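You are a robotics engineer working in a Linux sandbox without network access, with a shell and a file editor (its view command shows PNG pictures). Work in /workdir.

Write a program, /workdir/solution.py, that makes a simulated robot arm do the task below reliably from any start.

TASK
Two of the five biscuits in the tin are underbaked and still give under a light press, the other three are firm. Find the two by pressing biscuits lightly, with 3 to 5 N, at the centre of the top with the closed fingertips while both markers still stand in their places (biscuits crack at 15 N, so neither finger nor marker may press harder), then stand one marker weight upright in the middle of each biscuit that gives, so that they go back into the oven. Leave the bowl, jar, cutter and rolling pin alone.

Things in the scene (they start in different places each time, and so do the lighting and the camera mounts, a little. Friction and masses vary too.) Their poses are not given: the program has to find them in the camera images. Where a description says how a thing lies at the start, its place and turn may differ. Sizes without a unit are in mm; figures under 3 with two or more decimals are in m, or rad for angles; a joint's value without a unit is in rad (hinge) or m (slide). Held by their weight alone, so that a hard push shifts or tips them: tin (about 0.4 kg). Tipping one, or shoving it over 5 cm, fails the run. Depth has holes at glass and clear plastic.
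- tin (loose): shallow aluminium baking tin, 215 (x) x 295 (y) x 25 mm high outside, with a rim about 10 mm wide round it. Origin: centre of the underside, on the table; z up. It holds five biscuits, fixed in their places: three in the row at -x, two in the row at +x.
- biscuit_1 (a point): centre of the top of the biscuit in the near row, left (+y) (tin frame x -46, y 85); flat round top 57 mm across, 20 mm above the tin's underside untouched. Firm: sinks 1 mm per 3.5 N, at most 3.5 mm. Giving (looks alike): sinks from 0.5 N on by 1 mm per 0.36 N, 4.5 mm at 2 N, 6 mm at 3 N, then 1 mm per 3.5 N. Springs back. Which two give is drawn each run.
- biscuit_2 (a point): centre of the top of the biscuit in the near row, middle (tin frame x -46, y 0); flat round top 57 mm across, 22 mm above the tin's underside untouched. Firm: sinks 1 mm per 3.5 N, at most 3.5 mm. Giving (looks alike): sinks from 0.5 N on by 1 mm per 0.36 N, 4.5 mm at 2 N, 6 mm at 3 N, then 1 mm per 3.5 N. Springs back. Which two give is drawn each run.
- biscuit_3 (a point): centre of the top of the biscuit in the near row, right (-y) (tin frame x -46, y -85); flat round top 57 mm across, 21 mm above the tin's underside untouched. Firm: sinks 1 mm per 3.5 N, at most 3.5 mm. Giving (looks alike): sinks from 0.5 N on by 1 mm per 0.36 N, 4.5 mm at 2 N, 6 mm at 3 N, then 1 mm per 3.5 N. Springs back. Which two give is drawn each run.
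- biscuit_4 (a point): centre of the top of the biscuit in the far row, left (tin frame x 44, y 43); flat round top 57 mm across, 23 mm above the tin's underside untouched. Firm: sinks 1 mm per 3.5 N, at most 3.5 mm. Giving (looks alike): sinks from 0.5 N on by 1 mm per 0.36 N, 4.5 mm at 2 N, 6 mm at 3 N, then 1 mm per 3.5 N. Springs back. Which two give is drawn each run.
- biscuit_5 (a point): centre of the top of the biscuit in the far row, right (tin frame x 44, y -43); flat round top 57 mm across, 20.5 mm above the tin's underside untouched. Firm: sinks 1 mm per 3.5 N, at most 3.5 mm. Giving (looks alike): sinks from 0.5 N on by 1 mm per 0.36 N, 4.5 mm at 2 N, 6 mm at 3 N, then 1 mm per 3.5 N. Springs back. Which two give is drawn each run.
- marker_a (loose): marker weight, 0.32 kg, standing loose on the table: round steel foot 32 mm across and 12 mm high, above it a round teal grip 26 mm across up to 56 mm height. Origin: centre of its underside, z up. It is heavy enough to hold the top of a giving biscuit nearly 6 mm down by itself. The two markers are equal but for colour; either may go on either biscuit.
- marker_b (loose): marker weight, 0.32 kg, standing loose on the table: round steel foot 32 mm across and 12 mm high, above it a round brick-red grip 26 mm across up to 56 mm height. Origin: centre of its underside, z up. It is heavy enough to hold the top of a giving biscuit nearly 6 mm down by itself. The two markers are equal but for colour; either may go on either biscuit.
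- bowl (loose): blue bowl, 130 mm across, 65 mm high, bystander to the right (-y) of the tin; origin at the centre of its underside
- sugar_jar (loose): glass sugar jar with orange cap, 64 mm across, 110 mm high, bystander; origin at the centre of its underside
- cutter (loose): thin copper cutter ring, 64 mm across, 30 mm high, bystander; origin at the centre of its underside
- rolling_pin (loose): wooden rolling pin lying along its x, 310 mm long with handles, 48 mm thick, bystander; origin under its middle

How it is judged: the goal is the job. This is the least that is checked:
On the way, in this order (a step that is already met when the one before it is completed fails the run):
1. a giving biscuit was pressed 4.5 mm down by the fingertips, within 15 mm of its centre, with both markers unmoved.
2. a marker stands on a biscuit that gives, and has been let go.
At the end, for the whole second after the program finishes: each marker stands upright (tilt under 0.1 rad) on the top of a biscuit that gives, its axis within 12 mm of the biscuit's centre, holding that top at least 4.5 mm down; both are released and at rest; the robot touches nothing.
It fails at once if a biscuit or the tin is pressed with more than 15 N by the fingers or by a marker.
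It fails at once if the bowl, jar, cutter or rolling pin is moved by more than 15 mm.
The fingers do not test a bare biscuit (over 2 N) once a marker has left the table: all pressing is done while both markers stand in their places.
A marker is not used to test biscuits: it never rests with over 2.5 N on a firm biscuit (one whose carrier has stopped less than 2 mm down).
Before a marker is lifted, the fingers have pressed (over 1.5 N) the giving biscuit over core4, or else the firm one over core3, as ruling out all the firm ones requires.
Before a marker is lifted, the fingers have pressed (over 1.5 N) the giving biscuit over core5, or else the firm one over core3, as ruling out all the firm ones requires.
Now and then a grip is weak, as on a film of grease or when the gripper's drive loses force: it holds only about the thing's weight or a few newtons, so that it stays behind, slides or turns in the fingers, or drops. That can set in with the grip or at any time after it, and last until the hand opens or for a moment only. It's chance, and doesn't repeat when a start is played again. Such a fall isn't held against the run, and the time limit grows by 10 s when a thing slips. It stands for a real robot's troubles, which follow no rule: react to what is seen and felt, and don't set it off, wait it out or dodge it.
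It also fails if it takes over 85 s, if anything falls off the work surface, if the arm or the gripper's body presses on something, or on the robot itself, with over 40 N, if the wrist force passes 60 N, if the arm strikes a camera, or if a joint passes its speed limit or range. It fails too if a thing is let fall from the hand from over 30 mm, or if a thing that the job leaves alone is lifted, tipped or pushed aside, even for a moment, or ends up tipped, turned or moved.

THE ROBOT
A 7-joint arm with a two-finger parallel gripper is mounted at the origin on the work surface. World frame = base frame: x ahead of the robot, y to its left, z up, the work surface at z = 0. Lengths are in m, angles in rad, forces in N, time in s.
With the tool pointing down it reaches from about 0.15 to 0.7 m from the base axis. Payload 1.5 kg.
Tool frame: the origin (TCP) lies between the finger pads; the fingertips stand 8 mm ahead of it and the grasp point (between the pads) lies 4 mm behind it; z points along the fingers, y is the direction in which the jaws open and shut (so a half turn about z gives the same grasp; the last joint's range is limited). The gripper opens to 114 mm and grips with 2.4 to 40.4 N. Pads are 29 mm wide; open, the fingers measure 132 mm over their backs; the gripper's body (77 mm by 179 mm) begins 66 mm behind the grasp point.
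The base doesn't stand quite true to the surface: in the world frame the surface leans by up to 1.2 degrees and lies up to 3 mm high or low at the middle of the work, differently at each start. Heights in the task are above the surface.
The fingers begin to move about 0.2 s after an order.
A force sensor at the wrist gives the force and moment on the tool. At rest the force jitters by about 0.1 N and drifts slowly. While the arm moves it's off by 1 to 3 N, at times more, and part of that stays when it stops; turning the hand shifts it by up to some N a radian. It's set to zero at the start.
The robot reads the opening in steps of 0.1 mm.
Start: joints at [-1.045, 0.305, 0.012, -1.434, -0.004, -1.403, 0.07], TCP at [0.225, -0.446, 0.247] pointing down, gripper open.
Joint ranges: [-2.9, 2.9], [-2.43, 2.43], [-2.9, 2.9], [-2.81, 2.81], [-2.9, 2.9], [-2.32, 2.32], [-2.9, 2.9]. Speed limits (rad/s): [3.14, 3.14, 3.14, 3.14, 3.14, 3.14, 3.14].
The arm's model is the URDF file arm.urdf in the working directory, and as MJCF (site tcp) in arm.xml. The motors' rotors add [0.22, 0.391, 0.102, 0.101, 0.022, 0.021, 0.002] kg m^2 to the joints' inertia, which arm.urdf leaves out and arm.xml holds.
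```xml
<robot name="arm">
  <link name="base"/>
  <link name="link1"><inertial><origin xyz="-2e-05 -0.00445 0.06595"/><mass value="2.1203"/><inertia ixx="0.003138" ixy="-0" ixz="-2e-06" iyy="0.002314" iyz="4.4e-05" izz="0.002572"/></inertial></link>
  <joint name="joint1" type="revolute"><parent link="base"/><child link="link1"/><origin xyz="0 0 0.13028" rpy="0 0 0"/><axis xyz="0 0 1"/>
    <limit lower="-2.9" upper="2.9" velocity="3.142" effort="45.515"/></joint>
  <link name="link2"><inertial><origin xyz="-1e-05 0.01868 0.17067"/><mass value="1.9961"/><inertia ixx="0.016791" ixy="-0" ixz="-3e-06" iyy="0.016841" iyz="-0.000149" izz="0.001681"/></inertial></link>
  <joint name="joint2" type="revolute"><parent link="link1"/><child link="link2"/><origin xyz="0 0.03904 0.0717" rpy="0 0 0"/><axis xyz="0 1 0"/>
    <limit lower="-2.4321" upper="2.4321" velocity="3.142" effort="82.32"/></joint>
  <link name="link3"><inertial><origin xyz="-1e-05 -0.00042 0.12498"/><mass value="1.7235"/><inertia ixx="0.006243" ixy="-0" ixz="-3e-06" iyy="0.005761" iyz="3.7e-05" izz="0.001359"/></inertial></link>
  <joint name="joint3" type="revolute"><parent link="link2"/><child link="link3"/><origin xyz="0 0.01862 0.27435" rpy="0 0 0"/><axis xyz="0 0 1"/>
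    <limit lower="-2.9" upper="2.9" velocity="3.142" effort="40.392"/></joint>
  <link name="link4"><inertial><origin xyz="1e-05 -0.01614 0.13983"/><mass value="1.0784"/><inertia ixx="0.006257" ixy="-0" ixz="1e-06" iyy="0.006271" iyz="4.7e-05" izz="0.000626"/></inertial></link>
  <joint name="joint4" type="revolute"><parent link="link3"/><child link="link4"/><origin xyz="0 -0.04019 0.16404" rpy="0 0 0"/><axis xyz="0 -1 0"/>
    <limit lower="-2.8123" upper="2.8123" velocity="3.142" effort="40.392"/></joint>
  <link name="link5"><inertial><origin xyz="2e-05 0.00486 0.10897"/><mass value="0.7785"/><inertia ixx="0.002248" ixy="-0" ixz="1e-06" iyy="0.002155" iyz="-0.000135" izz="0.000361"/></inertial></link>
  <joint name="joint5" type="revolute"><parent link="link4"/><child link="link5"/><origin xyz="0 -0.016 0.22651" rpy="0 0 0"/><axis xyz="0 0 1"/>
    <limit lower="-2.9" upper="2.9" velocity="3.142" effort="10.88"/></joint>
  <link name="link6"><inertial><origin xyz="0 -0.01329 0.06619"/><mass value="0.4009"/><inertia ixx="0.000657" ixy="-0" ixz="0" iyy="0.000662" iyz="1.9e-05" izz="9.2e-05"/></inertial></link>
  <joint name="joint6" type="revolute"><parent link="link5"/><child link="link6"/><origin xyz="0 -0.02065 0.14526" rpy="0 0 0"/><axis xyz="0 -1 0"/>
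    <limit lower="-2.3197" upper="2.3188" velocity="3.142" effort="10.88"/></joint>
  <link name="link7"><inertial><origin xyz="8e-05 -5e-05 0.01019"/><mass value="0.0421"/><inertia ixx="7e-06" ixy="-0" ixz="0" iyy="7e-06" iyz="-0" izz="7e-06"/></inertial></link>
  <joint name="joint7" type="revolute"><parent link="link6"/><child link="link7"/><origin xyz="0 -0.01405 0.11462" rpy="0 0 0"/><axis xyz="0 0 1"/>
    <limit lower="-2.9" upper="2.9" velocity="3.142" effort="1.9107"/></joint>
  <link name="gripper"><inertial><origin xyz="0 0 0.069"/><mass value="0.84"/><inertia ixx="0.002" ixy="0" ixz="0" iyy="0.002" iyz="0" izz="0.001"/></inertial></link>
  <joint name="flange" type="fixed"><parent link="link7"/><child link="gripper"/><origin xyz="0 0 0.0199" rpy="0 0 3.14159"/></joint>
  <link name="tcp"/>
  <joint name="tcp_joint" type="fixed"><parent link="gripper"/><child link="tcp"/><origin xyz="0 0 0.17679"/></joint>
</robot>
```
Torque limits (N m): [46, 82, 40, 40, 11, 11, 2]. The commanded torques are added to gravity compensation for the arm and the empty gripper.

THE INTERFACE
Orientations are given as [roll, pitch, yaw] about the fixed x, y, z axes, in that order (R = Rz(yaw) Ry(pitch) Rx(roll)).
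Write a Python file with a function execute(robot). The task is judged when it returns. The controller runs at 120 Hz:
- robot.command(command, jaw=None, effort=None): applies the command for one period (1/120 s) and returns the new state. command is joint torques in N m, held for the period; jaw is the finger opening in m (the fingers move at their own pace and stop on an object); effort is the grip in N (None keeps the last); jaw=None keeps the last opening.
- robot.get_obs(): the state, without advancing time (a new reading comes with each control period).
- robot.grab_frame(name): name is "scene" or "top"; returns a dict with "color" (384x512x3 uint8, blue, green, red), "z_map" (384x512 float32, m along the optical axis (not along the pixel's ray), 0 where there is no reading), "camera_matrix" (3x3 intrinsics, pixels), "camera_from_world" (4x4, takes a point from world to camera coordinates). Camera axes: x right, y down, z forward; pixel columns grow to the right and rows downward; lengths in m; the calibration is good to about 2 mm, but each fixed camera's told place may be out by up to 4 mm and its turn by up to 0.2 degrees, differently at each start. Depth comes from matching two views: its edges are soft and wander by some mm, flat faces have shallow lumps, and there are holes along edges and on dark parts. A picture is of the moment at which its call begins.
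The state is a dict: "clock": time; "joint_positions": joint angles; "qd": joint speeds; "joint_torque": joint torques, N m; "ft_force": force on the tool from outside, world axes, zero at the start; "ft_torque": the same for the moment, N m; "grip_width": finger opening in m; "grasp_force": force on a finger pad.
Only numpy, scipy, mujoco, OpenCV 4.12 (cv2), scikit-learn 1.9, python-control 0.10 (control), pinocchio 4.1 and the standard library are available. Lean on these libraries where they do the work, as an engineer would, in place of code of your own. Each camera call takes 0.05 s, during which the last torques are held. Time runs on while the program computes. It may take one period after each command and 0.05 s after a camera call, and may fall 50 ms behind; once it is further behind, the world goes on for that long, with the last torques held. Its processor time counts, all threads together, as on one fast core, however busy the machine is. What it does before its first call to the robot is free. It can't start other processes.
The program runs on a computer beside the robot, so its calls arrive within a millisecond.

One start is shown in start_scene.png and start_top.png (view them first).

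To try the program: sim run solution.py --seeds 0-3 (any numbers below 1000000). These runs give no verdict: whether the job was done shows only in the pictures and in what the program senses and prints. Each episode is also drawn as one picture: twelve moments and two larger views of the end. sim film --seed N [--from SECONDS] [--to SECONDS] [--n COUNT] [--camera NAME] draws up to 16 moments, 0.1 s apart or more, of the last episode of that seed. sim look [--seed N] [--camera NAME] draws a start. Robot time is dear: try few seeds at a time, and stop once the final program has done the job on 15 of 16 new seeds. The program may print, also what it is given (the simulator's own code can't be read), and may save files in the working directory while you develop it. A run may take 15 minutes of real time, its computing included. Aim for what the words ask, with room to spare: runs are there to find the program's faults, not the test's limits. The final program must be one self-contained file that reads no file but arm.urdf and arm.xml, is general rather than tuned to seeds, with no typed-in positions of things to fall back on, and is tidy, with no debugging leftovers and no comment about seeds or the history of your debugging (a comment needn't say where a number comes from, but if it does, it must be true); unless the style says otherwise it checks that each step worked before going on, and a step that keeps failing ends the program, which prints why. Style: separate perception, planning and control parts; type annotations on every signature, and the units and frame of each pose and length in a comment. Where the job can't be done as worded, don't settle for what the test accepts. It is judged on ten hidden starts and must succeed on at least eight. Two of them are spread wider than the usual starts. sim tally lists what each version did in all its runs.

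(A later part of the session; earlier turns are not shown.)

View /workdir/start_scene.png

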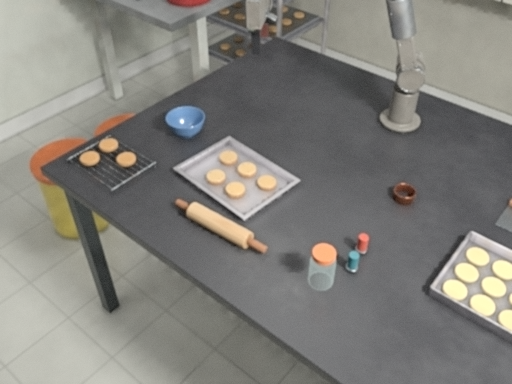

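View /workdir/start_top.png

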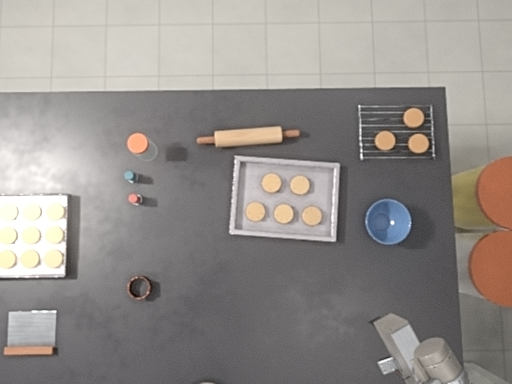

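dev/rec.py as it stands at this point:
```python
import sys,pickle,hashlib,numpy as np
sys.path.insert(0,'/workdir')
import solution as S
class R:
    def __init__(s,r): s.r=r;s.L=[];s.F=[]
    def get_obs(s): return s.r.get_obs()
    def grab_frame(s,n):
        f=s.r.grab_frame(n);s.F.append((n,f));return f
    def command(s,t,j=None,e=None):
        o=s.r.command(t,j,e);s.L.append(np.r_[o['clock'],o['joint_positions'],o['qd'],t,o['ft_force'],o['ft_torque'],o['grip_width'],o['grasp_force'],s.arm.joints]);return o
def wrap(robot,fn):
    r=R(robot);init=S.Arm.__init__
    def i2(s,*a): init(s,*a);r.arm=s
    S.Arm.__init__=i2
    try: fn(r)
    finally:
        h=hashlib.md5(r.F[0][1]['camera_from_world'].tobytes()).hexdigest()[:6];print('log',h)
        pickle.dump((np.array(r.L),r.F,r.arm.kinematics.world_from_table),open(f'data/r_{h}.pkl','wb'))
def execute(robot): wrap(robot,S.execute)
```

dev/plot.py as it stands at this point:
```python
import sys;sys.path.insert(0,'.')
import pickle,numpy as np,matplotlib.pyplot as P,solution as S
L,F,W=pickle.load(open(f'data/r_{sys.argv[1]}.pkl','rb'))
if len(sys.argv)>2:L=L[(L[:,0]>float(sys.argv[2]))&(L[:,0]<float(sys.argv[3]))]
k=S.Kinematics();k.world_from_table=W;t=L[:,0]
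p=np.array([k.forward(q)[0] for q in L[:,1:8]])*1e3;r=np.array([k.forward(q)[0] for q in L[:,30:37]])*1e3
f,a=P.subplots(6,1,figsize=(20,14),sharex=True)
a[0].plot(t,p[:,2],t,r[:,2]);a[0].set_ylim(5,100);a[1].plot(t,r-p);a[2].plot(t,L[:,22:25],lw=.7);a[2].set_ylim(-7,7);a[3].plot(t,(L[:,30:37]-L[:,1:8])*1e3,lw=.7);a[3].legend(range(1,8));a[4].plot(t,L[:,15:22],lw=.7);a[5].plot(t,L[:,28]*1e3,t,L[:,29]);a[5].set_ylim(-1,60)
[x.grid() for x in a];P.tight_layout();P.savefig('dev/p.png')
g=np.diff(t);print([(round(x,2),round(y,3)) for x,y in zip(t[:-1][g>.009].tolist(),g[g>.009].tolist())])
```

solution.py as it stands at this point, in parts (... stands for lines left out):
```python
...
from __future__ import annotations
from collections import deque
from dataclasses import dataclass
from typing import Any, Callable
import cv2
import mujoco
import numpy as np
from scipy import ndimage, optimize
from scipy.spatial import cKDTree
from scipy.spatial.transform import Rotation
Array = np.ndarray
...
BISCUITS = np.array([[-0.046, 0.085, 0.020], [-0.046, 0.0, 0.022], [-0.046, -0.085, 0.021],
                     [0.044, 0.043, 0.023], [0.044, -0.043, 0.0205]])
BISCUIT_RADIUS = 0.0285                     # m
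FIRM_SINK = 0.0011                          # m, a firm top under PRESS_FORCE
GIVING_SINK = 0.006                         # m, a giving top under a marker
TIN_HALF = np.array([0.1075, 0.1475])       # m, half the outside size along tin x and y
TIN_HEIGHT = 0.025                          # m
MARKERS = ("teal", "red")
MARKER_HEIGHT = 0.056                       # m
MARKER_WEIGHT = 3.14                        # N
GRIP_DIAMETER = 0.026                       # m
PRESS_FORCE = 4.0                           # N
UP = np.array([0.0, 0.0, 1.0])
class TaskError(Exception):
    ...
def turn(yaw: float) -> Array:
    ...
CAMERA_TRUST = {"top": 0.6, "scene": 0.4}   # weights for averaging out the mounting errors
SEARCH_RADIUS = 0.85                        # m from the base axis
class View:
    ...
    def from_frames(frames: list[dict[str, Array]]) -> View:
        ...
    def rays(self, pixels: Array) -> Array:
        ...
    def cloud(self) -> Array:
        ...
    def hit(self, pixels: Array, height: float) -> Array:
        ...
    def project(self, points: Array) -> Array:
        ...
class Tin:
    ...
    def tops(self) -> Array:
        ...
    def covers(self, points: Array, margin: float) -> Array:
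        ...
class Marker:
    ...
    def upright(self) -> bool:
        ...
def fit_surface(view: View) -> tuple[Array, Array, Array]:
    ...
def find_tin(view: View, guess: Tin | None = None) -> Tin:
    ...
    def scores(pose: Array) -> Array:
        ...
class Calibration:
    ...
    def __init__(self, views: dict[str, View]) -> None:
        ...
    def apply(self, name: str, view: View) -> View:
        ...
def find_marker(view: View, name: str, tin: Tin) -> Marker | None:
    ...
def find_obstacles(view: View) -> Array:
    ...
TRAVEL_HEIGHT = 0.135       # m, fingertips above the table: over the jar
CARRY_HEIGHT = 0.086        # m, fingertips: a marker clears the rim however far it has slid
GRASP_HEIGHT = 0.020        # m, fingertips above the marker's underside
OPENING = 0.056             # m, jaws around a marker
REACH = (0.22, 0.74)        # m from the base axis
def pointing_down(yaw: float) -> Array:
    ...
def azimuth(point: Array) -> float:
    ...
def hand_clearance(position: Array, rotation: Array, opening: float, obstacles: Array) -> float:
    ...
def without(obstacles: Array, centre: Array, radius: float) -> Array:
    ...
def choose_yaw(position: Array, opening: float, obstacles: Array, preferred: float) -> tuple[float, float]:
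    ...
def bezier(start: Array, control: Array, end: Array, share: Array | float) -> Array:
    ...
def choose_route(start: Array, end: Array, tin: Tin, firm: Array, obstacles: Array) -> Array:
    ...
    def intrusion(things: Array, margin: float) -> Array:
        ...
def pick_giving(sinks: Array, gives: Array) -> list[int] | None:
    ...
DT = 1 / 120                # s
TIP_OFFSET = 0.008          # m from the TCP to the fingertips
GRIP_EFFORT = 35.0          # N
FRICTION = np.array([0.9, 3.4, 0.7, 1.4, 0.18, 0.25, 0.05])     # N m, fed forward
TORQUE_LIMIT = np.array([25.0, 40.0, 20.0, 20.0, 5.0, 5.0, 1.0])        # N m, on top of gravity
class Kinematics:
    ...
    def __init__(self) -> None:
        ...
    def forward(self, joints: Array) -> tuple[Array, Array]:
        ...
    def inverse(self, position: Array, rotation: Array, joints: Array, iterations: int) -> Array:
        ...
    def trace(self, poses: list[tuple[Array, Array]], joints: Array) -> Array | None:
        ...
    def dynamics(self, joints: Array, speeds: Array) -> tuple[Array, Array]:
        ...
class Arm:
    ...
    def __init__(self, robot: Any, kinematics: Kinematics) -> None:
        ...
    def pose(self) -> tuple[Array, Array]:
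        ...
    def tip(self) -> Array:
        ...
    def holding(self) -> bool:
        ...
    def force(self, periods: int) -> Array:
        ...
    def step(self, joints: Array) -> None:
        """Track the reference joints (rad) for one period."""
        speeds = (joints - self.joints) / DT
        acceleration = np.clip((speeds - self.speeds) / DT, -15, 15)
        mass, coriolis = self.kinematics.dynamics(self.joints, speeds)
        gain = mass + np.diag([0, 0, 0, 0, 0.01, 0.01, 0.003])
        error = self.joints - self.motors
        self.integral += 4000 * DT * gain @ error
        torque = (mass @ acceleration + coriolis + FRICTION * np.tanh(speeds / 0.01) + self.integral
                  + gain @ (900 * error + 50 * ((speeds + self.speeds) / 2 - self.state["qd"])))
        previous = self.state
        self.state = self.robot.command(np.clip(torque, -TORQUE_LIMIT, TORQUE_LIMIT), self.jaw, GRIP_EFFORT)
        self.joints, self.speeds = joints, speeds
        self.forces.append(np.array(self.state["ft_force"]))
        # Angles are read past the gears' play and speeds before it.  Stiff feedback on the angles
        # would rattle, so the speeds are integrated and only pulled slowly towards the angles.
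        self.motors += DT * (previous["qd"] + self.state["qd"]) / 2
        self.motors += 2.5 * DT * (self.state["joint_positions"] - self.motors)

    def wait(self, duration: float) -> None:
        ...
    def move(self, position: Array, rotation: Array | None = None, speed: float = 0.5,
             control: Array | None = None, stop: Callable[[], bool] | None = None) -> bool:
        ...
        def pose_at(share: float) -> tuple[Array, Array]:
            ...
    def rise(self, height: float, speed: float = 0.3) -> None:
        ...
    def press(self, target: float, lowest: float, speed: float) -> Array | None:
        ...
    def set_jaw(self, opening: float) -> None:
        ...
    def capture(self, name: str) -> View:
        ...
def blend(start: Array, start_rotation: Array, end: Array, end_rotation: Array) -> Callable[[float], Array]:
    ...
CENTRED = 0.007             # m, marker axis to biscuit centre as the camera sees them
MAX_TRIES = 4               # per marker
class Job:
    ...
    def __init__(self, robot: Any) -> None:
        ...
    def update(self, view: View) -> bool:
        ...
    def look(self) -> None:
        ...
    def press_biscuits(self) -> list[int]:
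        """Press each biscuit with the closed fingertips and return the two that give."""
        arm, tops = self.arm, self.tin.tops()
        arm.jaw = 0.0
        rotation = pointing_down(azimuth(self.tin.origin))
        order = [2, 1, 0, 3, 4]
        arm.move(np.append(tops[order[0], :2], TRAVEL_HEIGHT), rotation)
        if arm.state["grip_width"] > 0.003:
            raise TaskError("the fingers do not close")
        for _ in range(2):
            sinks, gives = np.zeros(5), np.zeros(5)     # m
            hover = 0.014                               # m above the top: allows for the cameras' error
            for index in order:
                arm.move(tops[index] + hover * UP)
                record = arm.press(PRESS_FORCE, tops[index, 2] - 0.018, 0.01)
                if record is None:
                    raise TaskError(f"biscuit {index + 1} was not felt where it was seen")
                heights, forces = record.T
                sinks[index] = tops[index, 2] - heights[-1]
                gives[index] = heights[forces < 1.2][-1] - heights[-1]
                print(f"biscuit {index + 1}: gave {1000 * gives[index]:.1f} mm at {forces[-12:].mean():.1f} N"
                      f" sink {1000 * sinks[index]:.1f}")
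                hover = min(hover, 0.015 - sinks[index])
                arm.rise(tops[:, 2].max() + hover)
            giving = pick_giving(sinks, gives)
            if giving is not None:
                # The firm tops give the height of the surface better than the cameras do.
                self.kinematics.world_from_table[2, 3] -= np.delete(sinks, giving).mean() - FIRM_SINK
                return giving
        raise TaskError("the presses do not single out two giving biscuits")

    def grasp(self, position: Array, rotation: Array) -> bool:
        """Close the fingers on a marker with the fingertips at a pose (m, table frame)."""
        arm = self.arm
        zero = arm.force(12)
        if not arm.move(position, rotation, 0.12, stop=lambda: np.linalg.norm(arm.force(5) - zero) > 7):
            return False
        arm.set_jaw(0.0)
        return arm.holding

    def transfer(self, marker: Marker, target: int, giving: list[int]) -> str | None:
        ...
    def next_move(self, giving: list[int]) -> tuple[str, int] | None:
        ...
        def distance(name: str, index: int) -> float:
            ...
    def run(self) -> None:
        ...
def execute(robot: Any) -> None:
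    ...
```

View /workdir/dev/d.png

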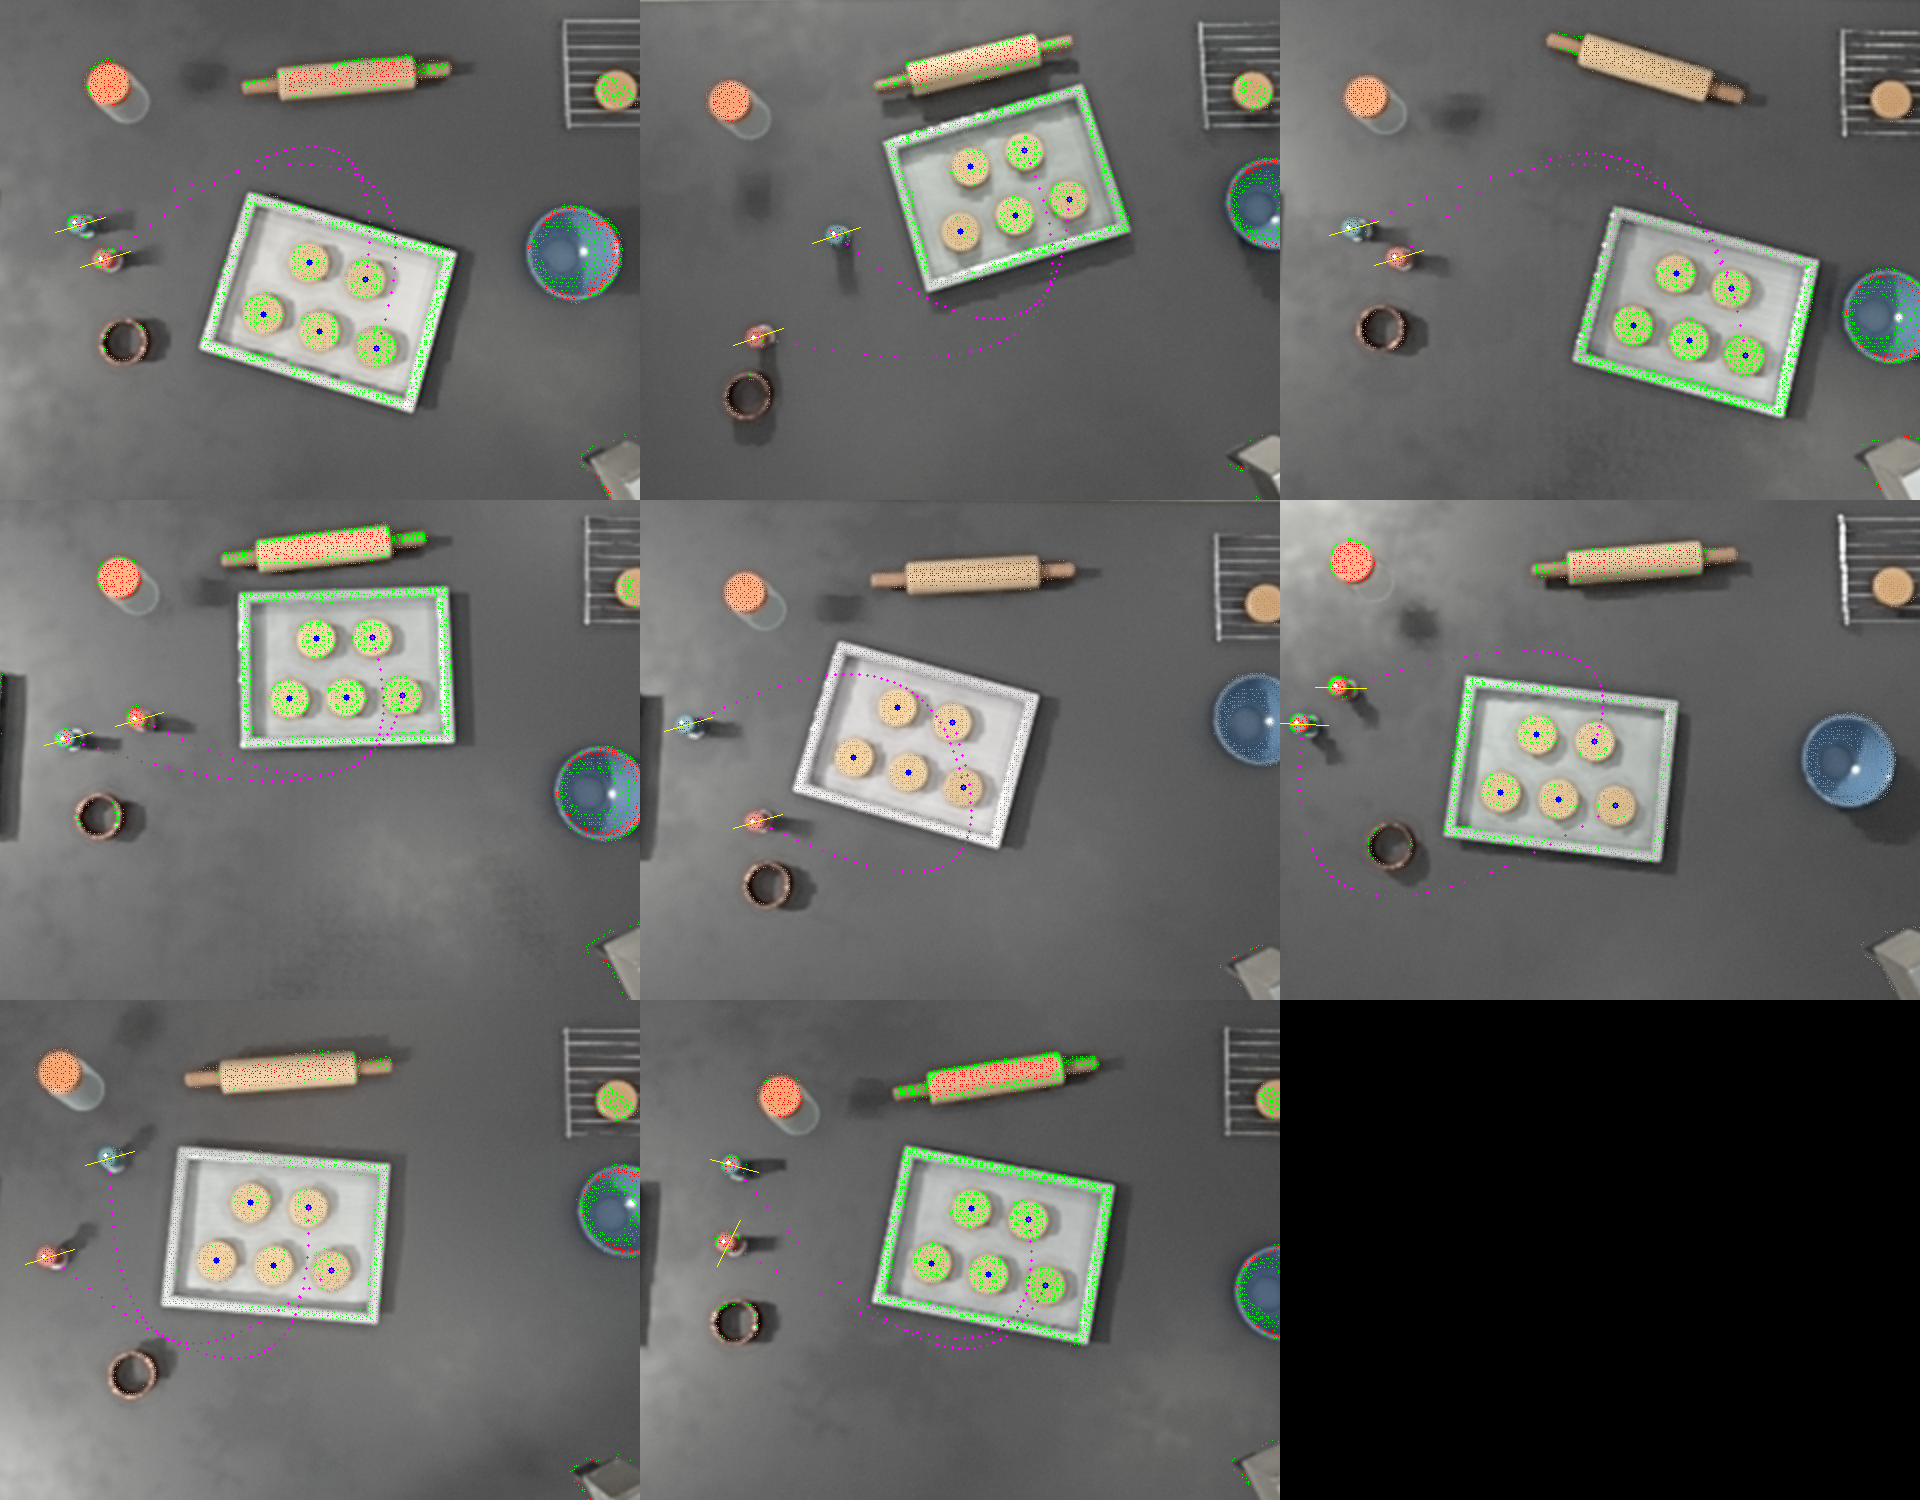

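```bash
cd /workdir; sim run dev/rec.py --seeds 0; python3 dev/plot.py 963907
```

View /workdir/dev/p.png

```text
seed 0: ran (3.13 s, 0.1 s of it while the program computed)
  peaks (forces smoothed over 0.04 s; joint_speed as a share of its limit): {'wrist_N': 1.97, 'joint_speed': 0.37}
  printed:
    stopped: the fingers do not close
    log 963907
seed 0 drawn, picture: /workdir/pics/film_10_0.png
1 run
[(0.03, 0.058), (0.12, 0.058), (0.2, 0.058), (0.28, 0.058), (0.37, 0.058), (0.45, 0.158)]
```

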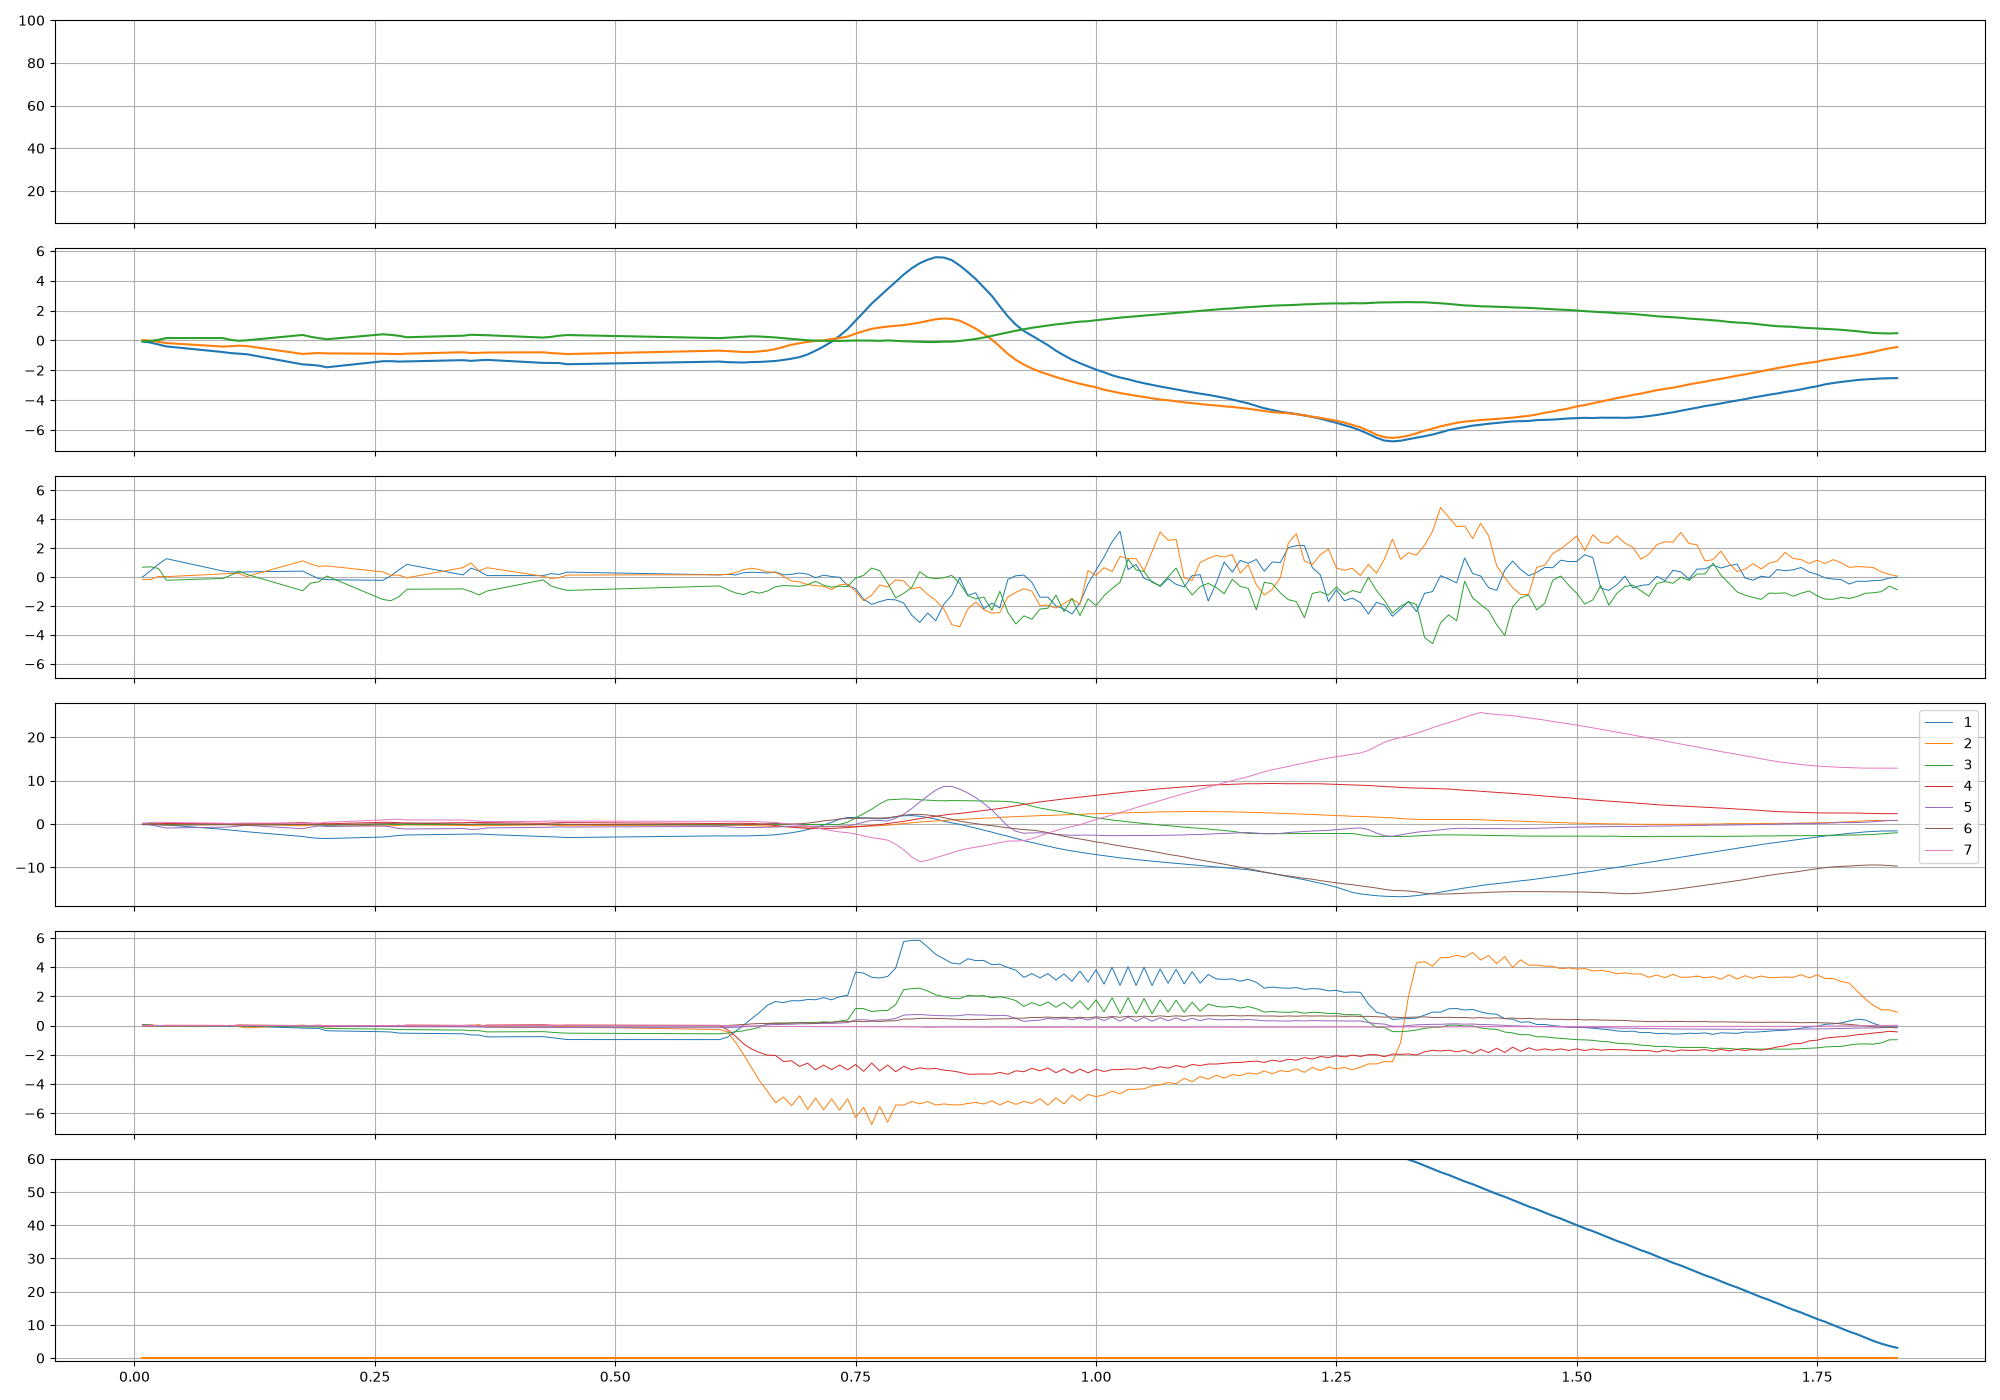

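```bash
cd /workdir; cat > dev/id.py <<'E'
import pickle,numpy as np
L,F,W=pickle.load(open('data/r_963907.pkl','rb'));L=L[L[:,0]>.6]
L2,_=pickle.load(open('data/c1.pkl','rb'))
for j in range(7):
    q=L[:,1+j];v=L[:,8+j];I=np.r_[0,np.cumsum((v[1:]+v[:-1])/2)/120]
    c=np.linalg.lstsq(np.c_[I,v,np.ones(len(v))],q,rcond=None)[0];print(j+1,c[:2].round(4),round(q[-1]-q[0],4),round(I[-1],4),np.std(np.c_[I,v,np.ones(len(v))]@c-q).round(5))
E
python3 dev/id.py
```

```text
1 [1.0208e+00 6.0000e-04] 0.6741 0.6644 0.00133
2 [1.0164e+00 1.0000e-03] -0.0789 -0.0776 4e-05
3 [ 2.3228 -0.0495] 0.0019 0.002 0.00141
4 [1.0259 0.0016] -0.3727 -0.3634 6e-05
5 [1.4352 0.0104] 0.008 0.0076 0.00148
6 [1.0953 0.0017] 0.3022 0.2752 0.00036
7 [ 1.2111 -0.0238] -0.2097 -0.1745 0.00136
```

```bash
cd /workdir; python3 - <<'E'
s=open('solution.py').read()
s=s.replace('''self.motors += 2.5 * DT * (self''','''self.motors += DT * np.minimum(3 + 30 * np.abs(speeds), 25) * (self''')
s=s.replace('''and only pulled slowly towards the angles.''','''and pulled towards the angles, gently near rest.''')
s=s.replace("900 * error + 50 *","800 * error + 46 *")
s=s.replace('''        if arm.state["grip_width"] > 0.003:''','''        arm.set_jaw(0.0)
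        if arm.state["grip_width"] > 0.003:''')
open('solution.py','w').write(s)
E
sim run dev/rec.py --seeds 0; python3 dev/plot.py 963907
```

View /workdir/dev/p.png

```text
seed 0: ran (55.22 s, 0.09 s of it while the program computed)
  peaks (forces smoothed over 0.04 s; joint_speed as a share of its limit): {'wrist_N': 5.58, 'joint_speed': 0.49}
  printed:
    biscuit 3: gave 0.7 mm at 4.0 N sink 6.0
    biscuit 2: gave 4.5 mm at 4.0 N sink 9.8
    biscuit 1: gave 3.3 mm at 3.9 N sink 9.9
    biscuit 4: gave 0.8 mm at 4.1 N sink 6.0
    biscuit 5: gave 0.7 mm at 4.1 N sink 5.9
    biscuits 1 and 2 give
    [('teal', 1, 379.0, True), ('red', 0, 240.3, True)]
    plan [0.52144867 0.21248333 0.02      ] 0.17731432268106476 0.029733426655193403 [ 0.44192237 -0.01428568  0.034     ] 0.17731432268106476 [0.42168552 0.12909883 0.086     ]
    landed [0.03464222 3.72280042] 0.034
    29.1 s, red marker: set on biscuit 1
    [('teal', 1, 379.0, True), ('red', 0, 2.5, True)]
    plan [0.57240776 0.25039831 0.02      ] 0.09381939195154573 1.0 [ 0.41743395 -0.09542067  0.036     ] 0.09381939195154573 [0.70492085 0.04748882 0.086     ]
    36.4 s, teal marker: it slipped out of the fingers
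    [('teal', 1, 383.7, True), ('red', 0, 2.5, True)]
    plan [0.57153735 0.25601247 0.02      ] 0.098204546800994 1.0 [ 0.41743395 -0.09542067  0.036     ] -0.07632837839843895 [0.70448565 0.0502959  0.086     ]
    landed [0.03673763 3.7456931 ] 0.036
    50.9 s, teal marker: set on biscuit 2
    [('teal', 1, 2.4, True), ('red', 0, 2.5, True)]
    both markers stand on the biscuits that give
    log 963907
seed 0 drawn, picture: /workdir/pics/film_11_0.png
1 run
[(0.03, 0.058), (0.12, 0.058), (0.2, 0.058), (0.28, 0.058), (0.37, 0.058), (0.45, 0.15), (31.73, 0.058), (31.82, 0.058), (31.9, 0.058), (39.51, 0.058), (39.59, 0.058), (39.67, 0.058), (53.7, 0.058), (53.78, 0.058)]
```

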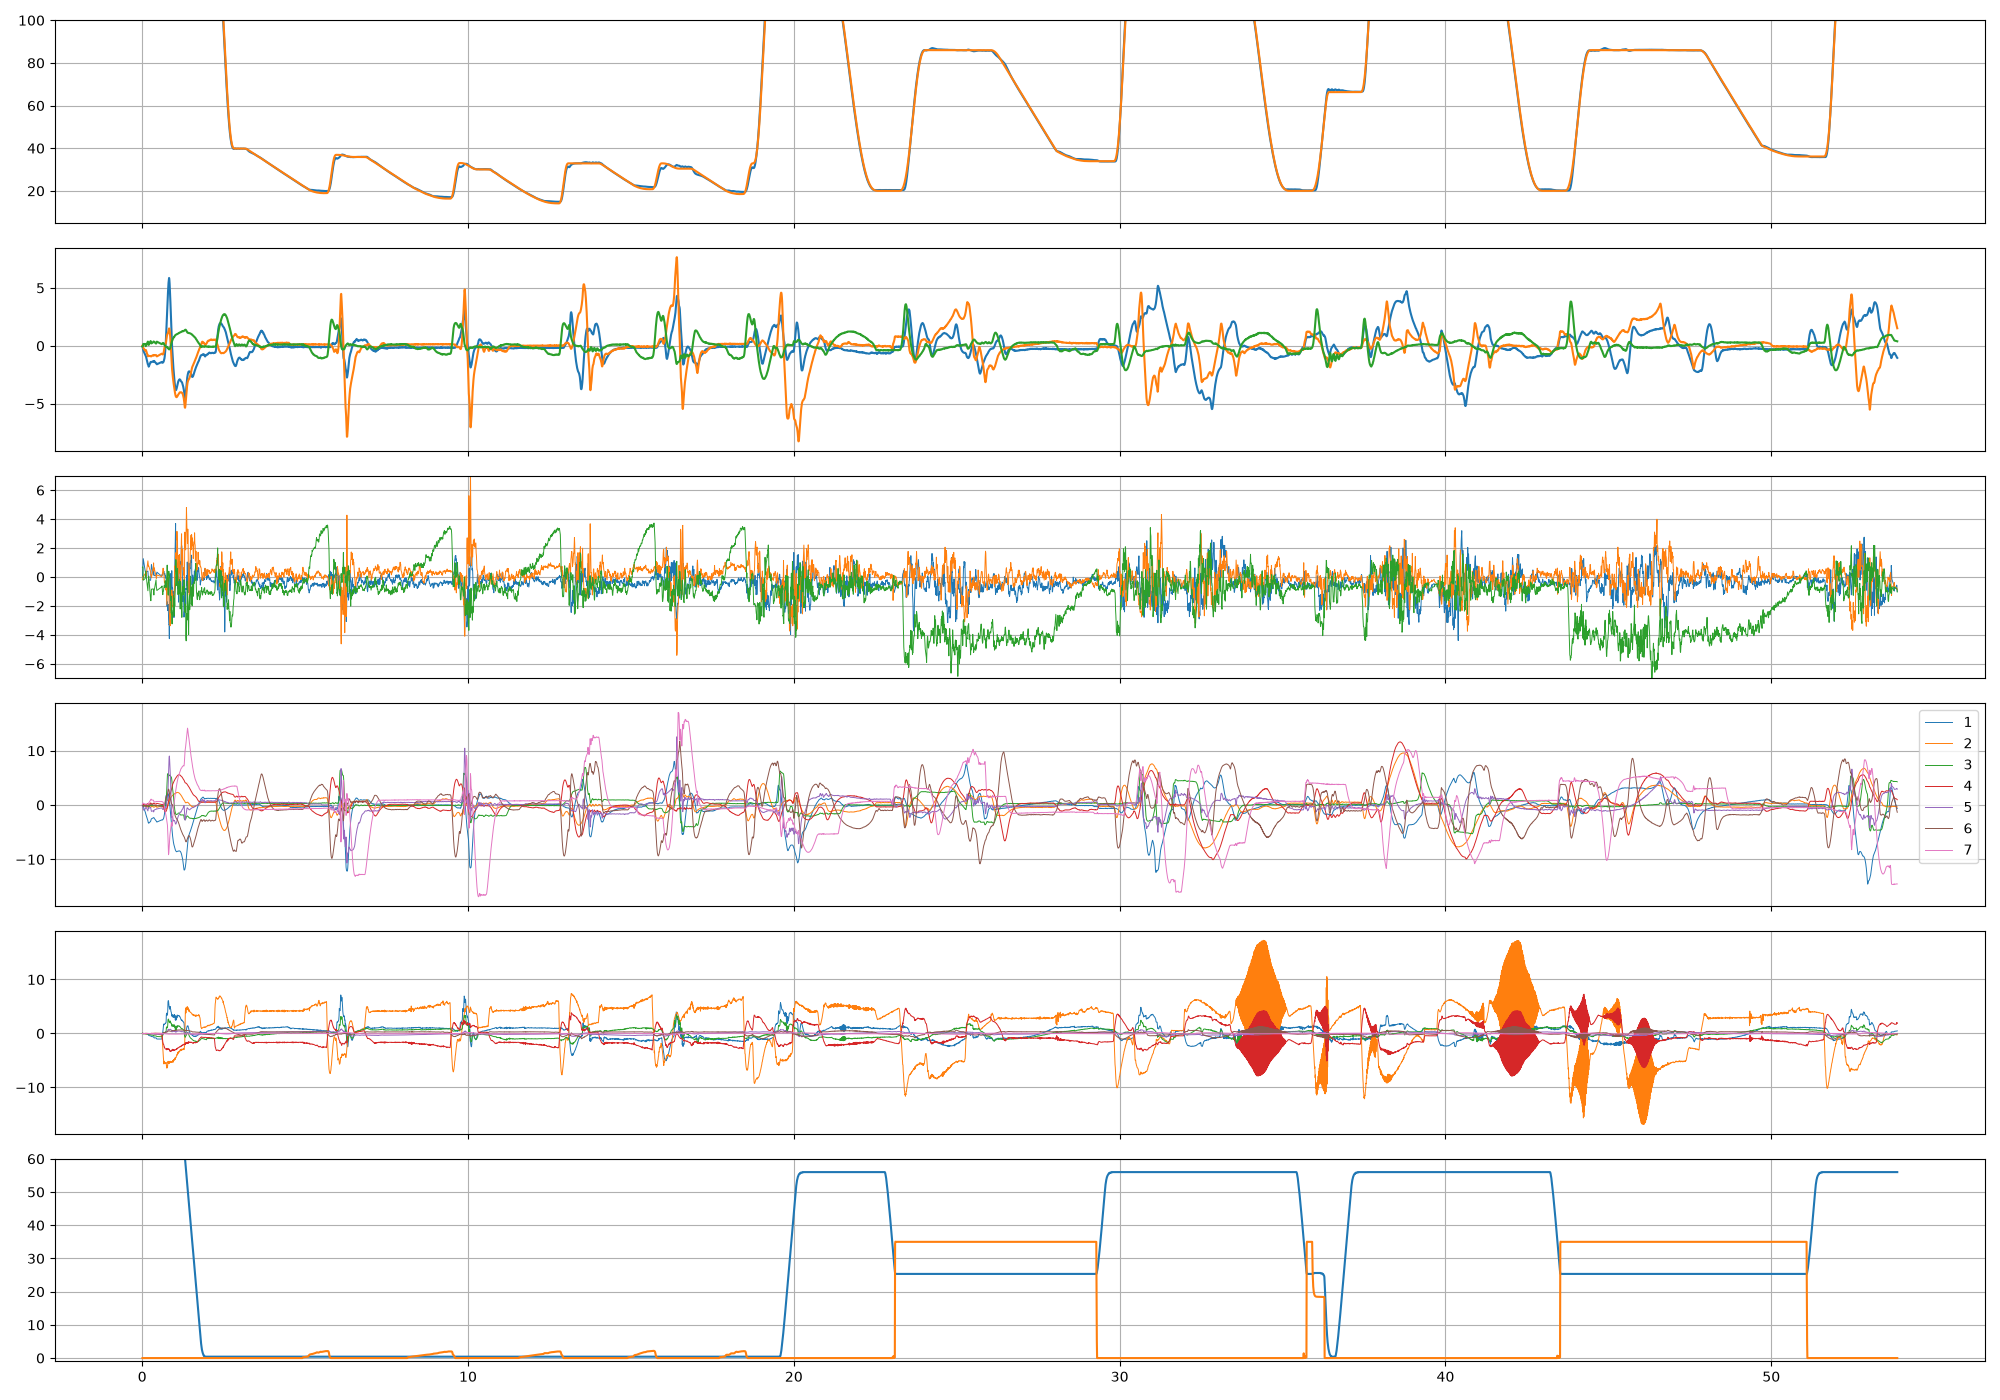

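```bash
cd /workdir; cat > dev/fz.py <<'E'
import sys;sys.path.insert(0,'.')
import pickle,numpy as np,matplotlib.pyplot as P,solution as S
L,F,W=pickle.load(open(f'data/r_{sys.argv[1]}.pkl','rb'))
k=S.Kinematics();k.world_from_table=W;t=L[:,0]
p=np.array([k.forward(q)[0] for q in L[:,1:8]])*1e3
f,a=P.subplots(2,5,figsize=(20,10))
from scipy import ndimage
lab,n=ndimage.label(ndimage.binary_dilation((L[:,29]>.02)&(L[:,28]<.002)&(t<26),iterations=50))
for i in range(min(n,5)):
    m=lab==i+1;a[0,i].plot(p[m,2],L[m,24],'.-',p[m,2],2*L[m,29],'.-');a[0,i].grid();a[1,i].plot(t[m],L[m,24],t[m],2*L[m,29],t[m],p[m,2]-p[m,2].min());a[1,i].set_ylim(-2,8);a[1,i].grid()
P.tight_layout();P.savefig('dev/p.png')
for r in(.4,.56,.62,.72):
    q=k.inverse(np.array([r,0,.03]),S.pointing_down(0),np.array([0,.5,0,-1.5,0,-1.1,0]),30);print(r,q.round(2),np.diag(k.dynamics(q,q*0)[0]).round(2))
E
python3 dev/fz.py 963907
```

View /workdir/dev/p.png

View /workdir/pics/film_11_0.png

```text
0.4 [ 0.07  0.32  0.   -2.04  0.02 -0.78  0.06] [0.65 1.27 0.4  0.54 0.04 0.06 0.  ]
0.56 [ 0.05  0.61  0.   -1.55  0.02 -0.98  0.04] [1.13 1.64 0.51 0.52 0.05 0.06 0.  ]
0.62 [ 0.05  0.73  0.   -1.33  0.02 -1.08  0.04] [1.35 1.81 0.51 0.51 0.06 0.06 0.  ]
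0.72 [ 0.04  0.97  0.   -0.87  0.01 -1.31  0.04] [1.78 2.13 0.41 0.48 0.06 0.06 0.  ]
```

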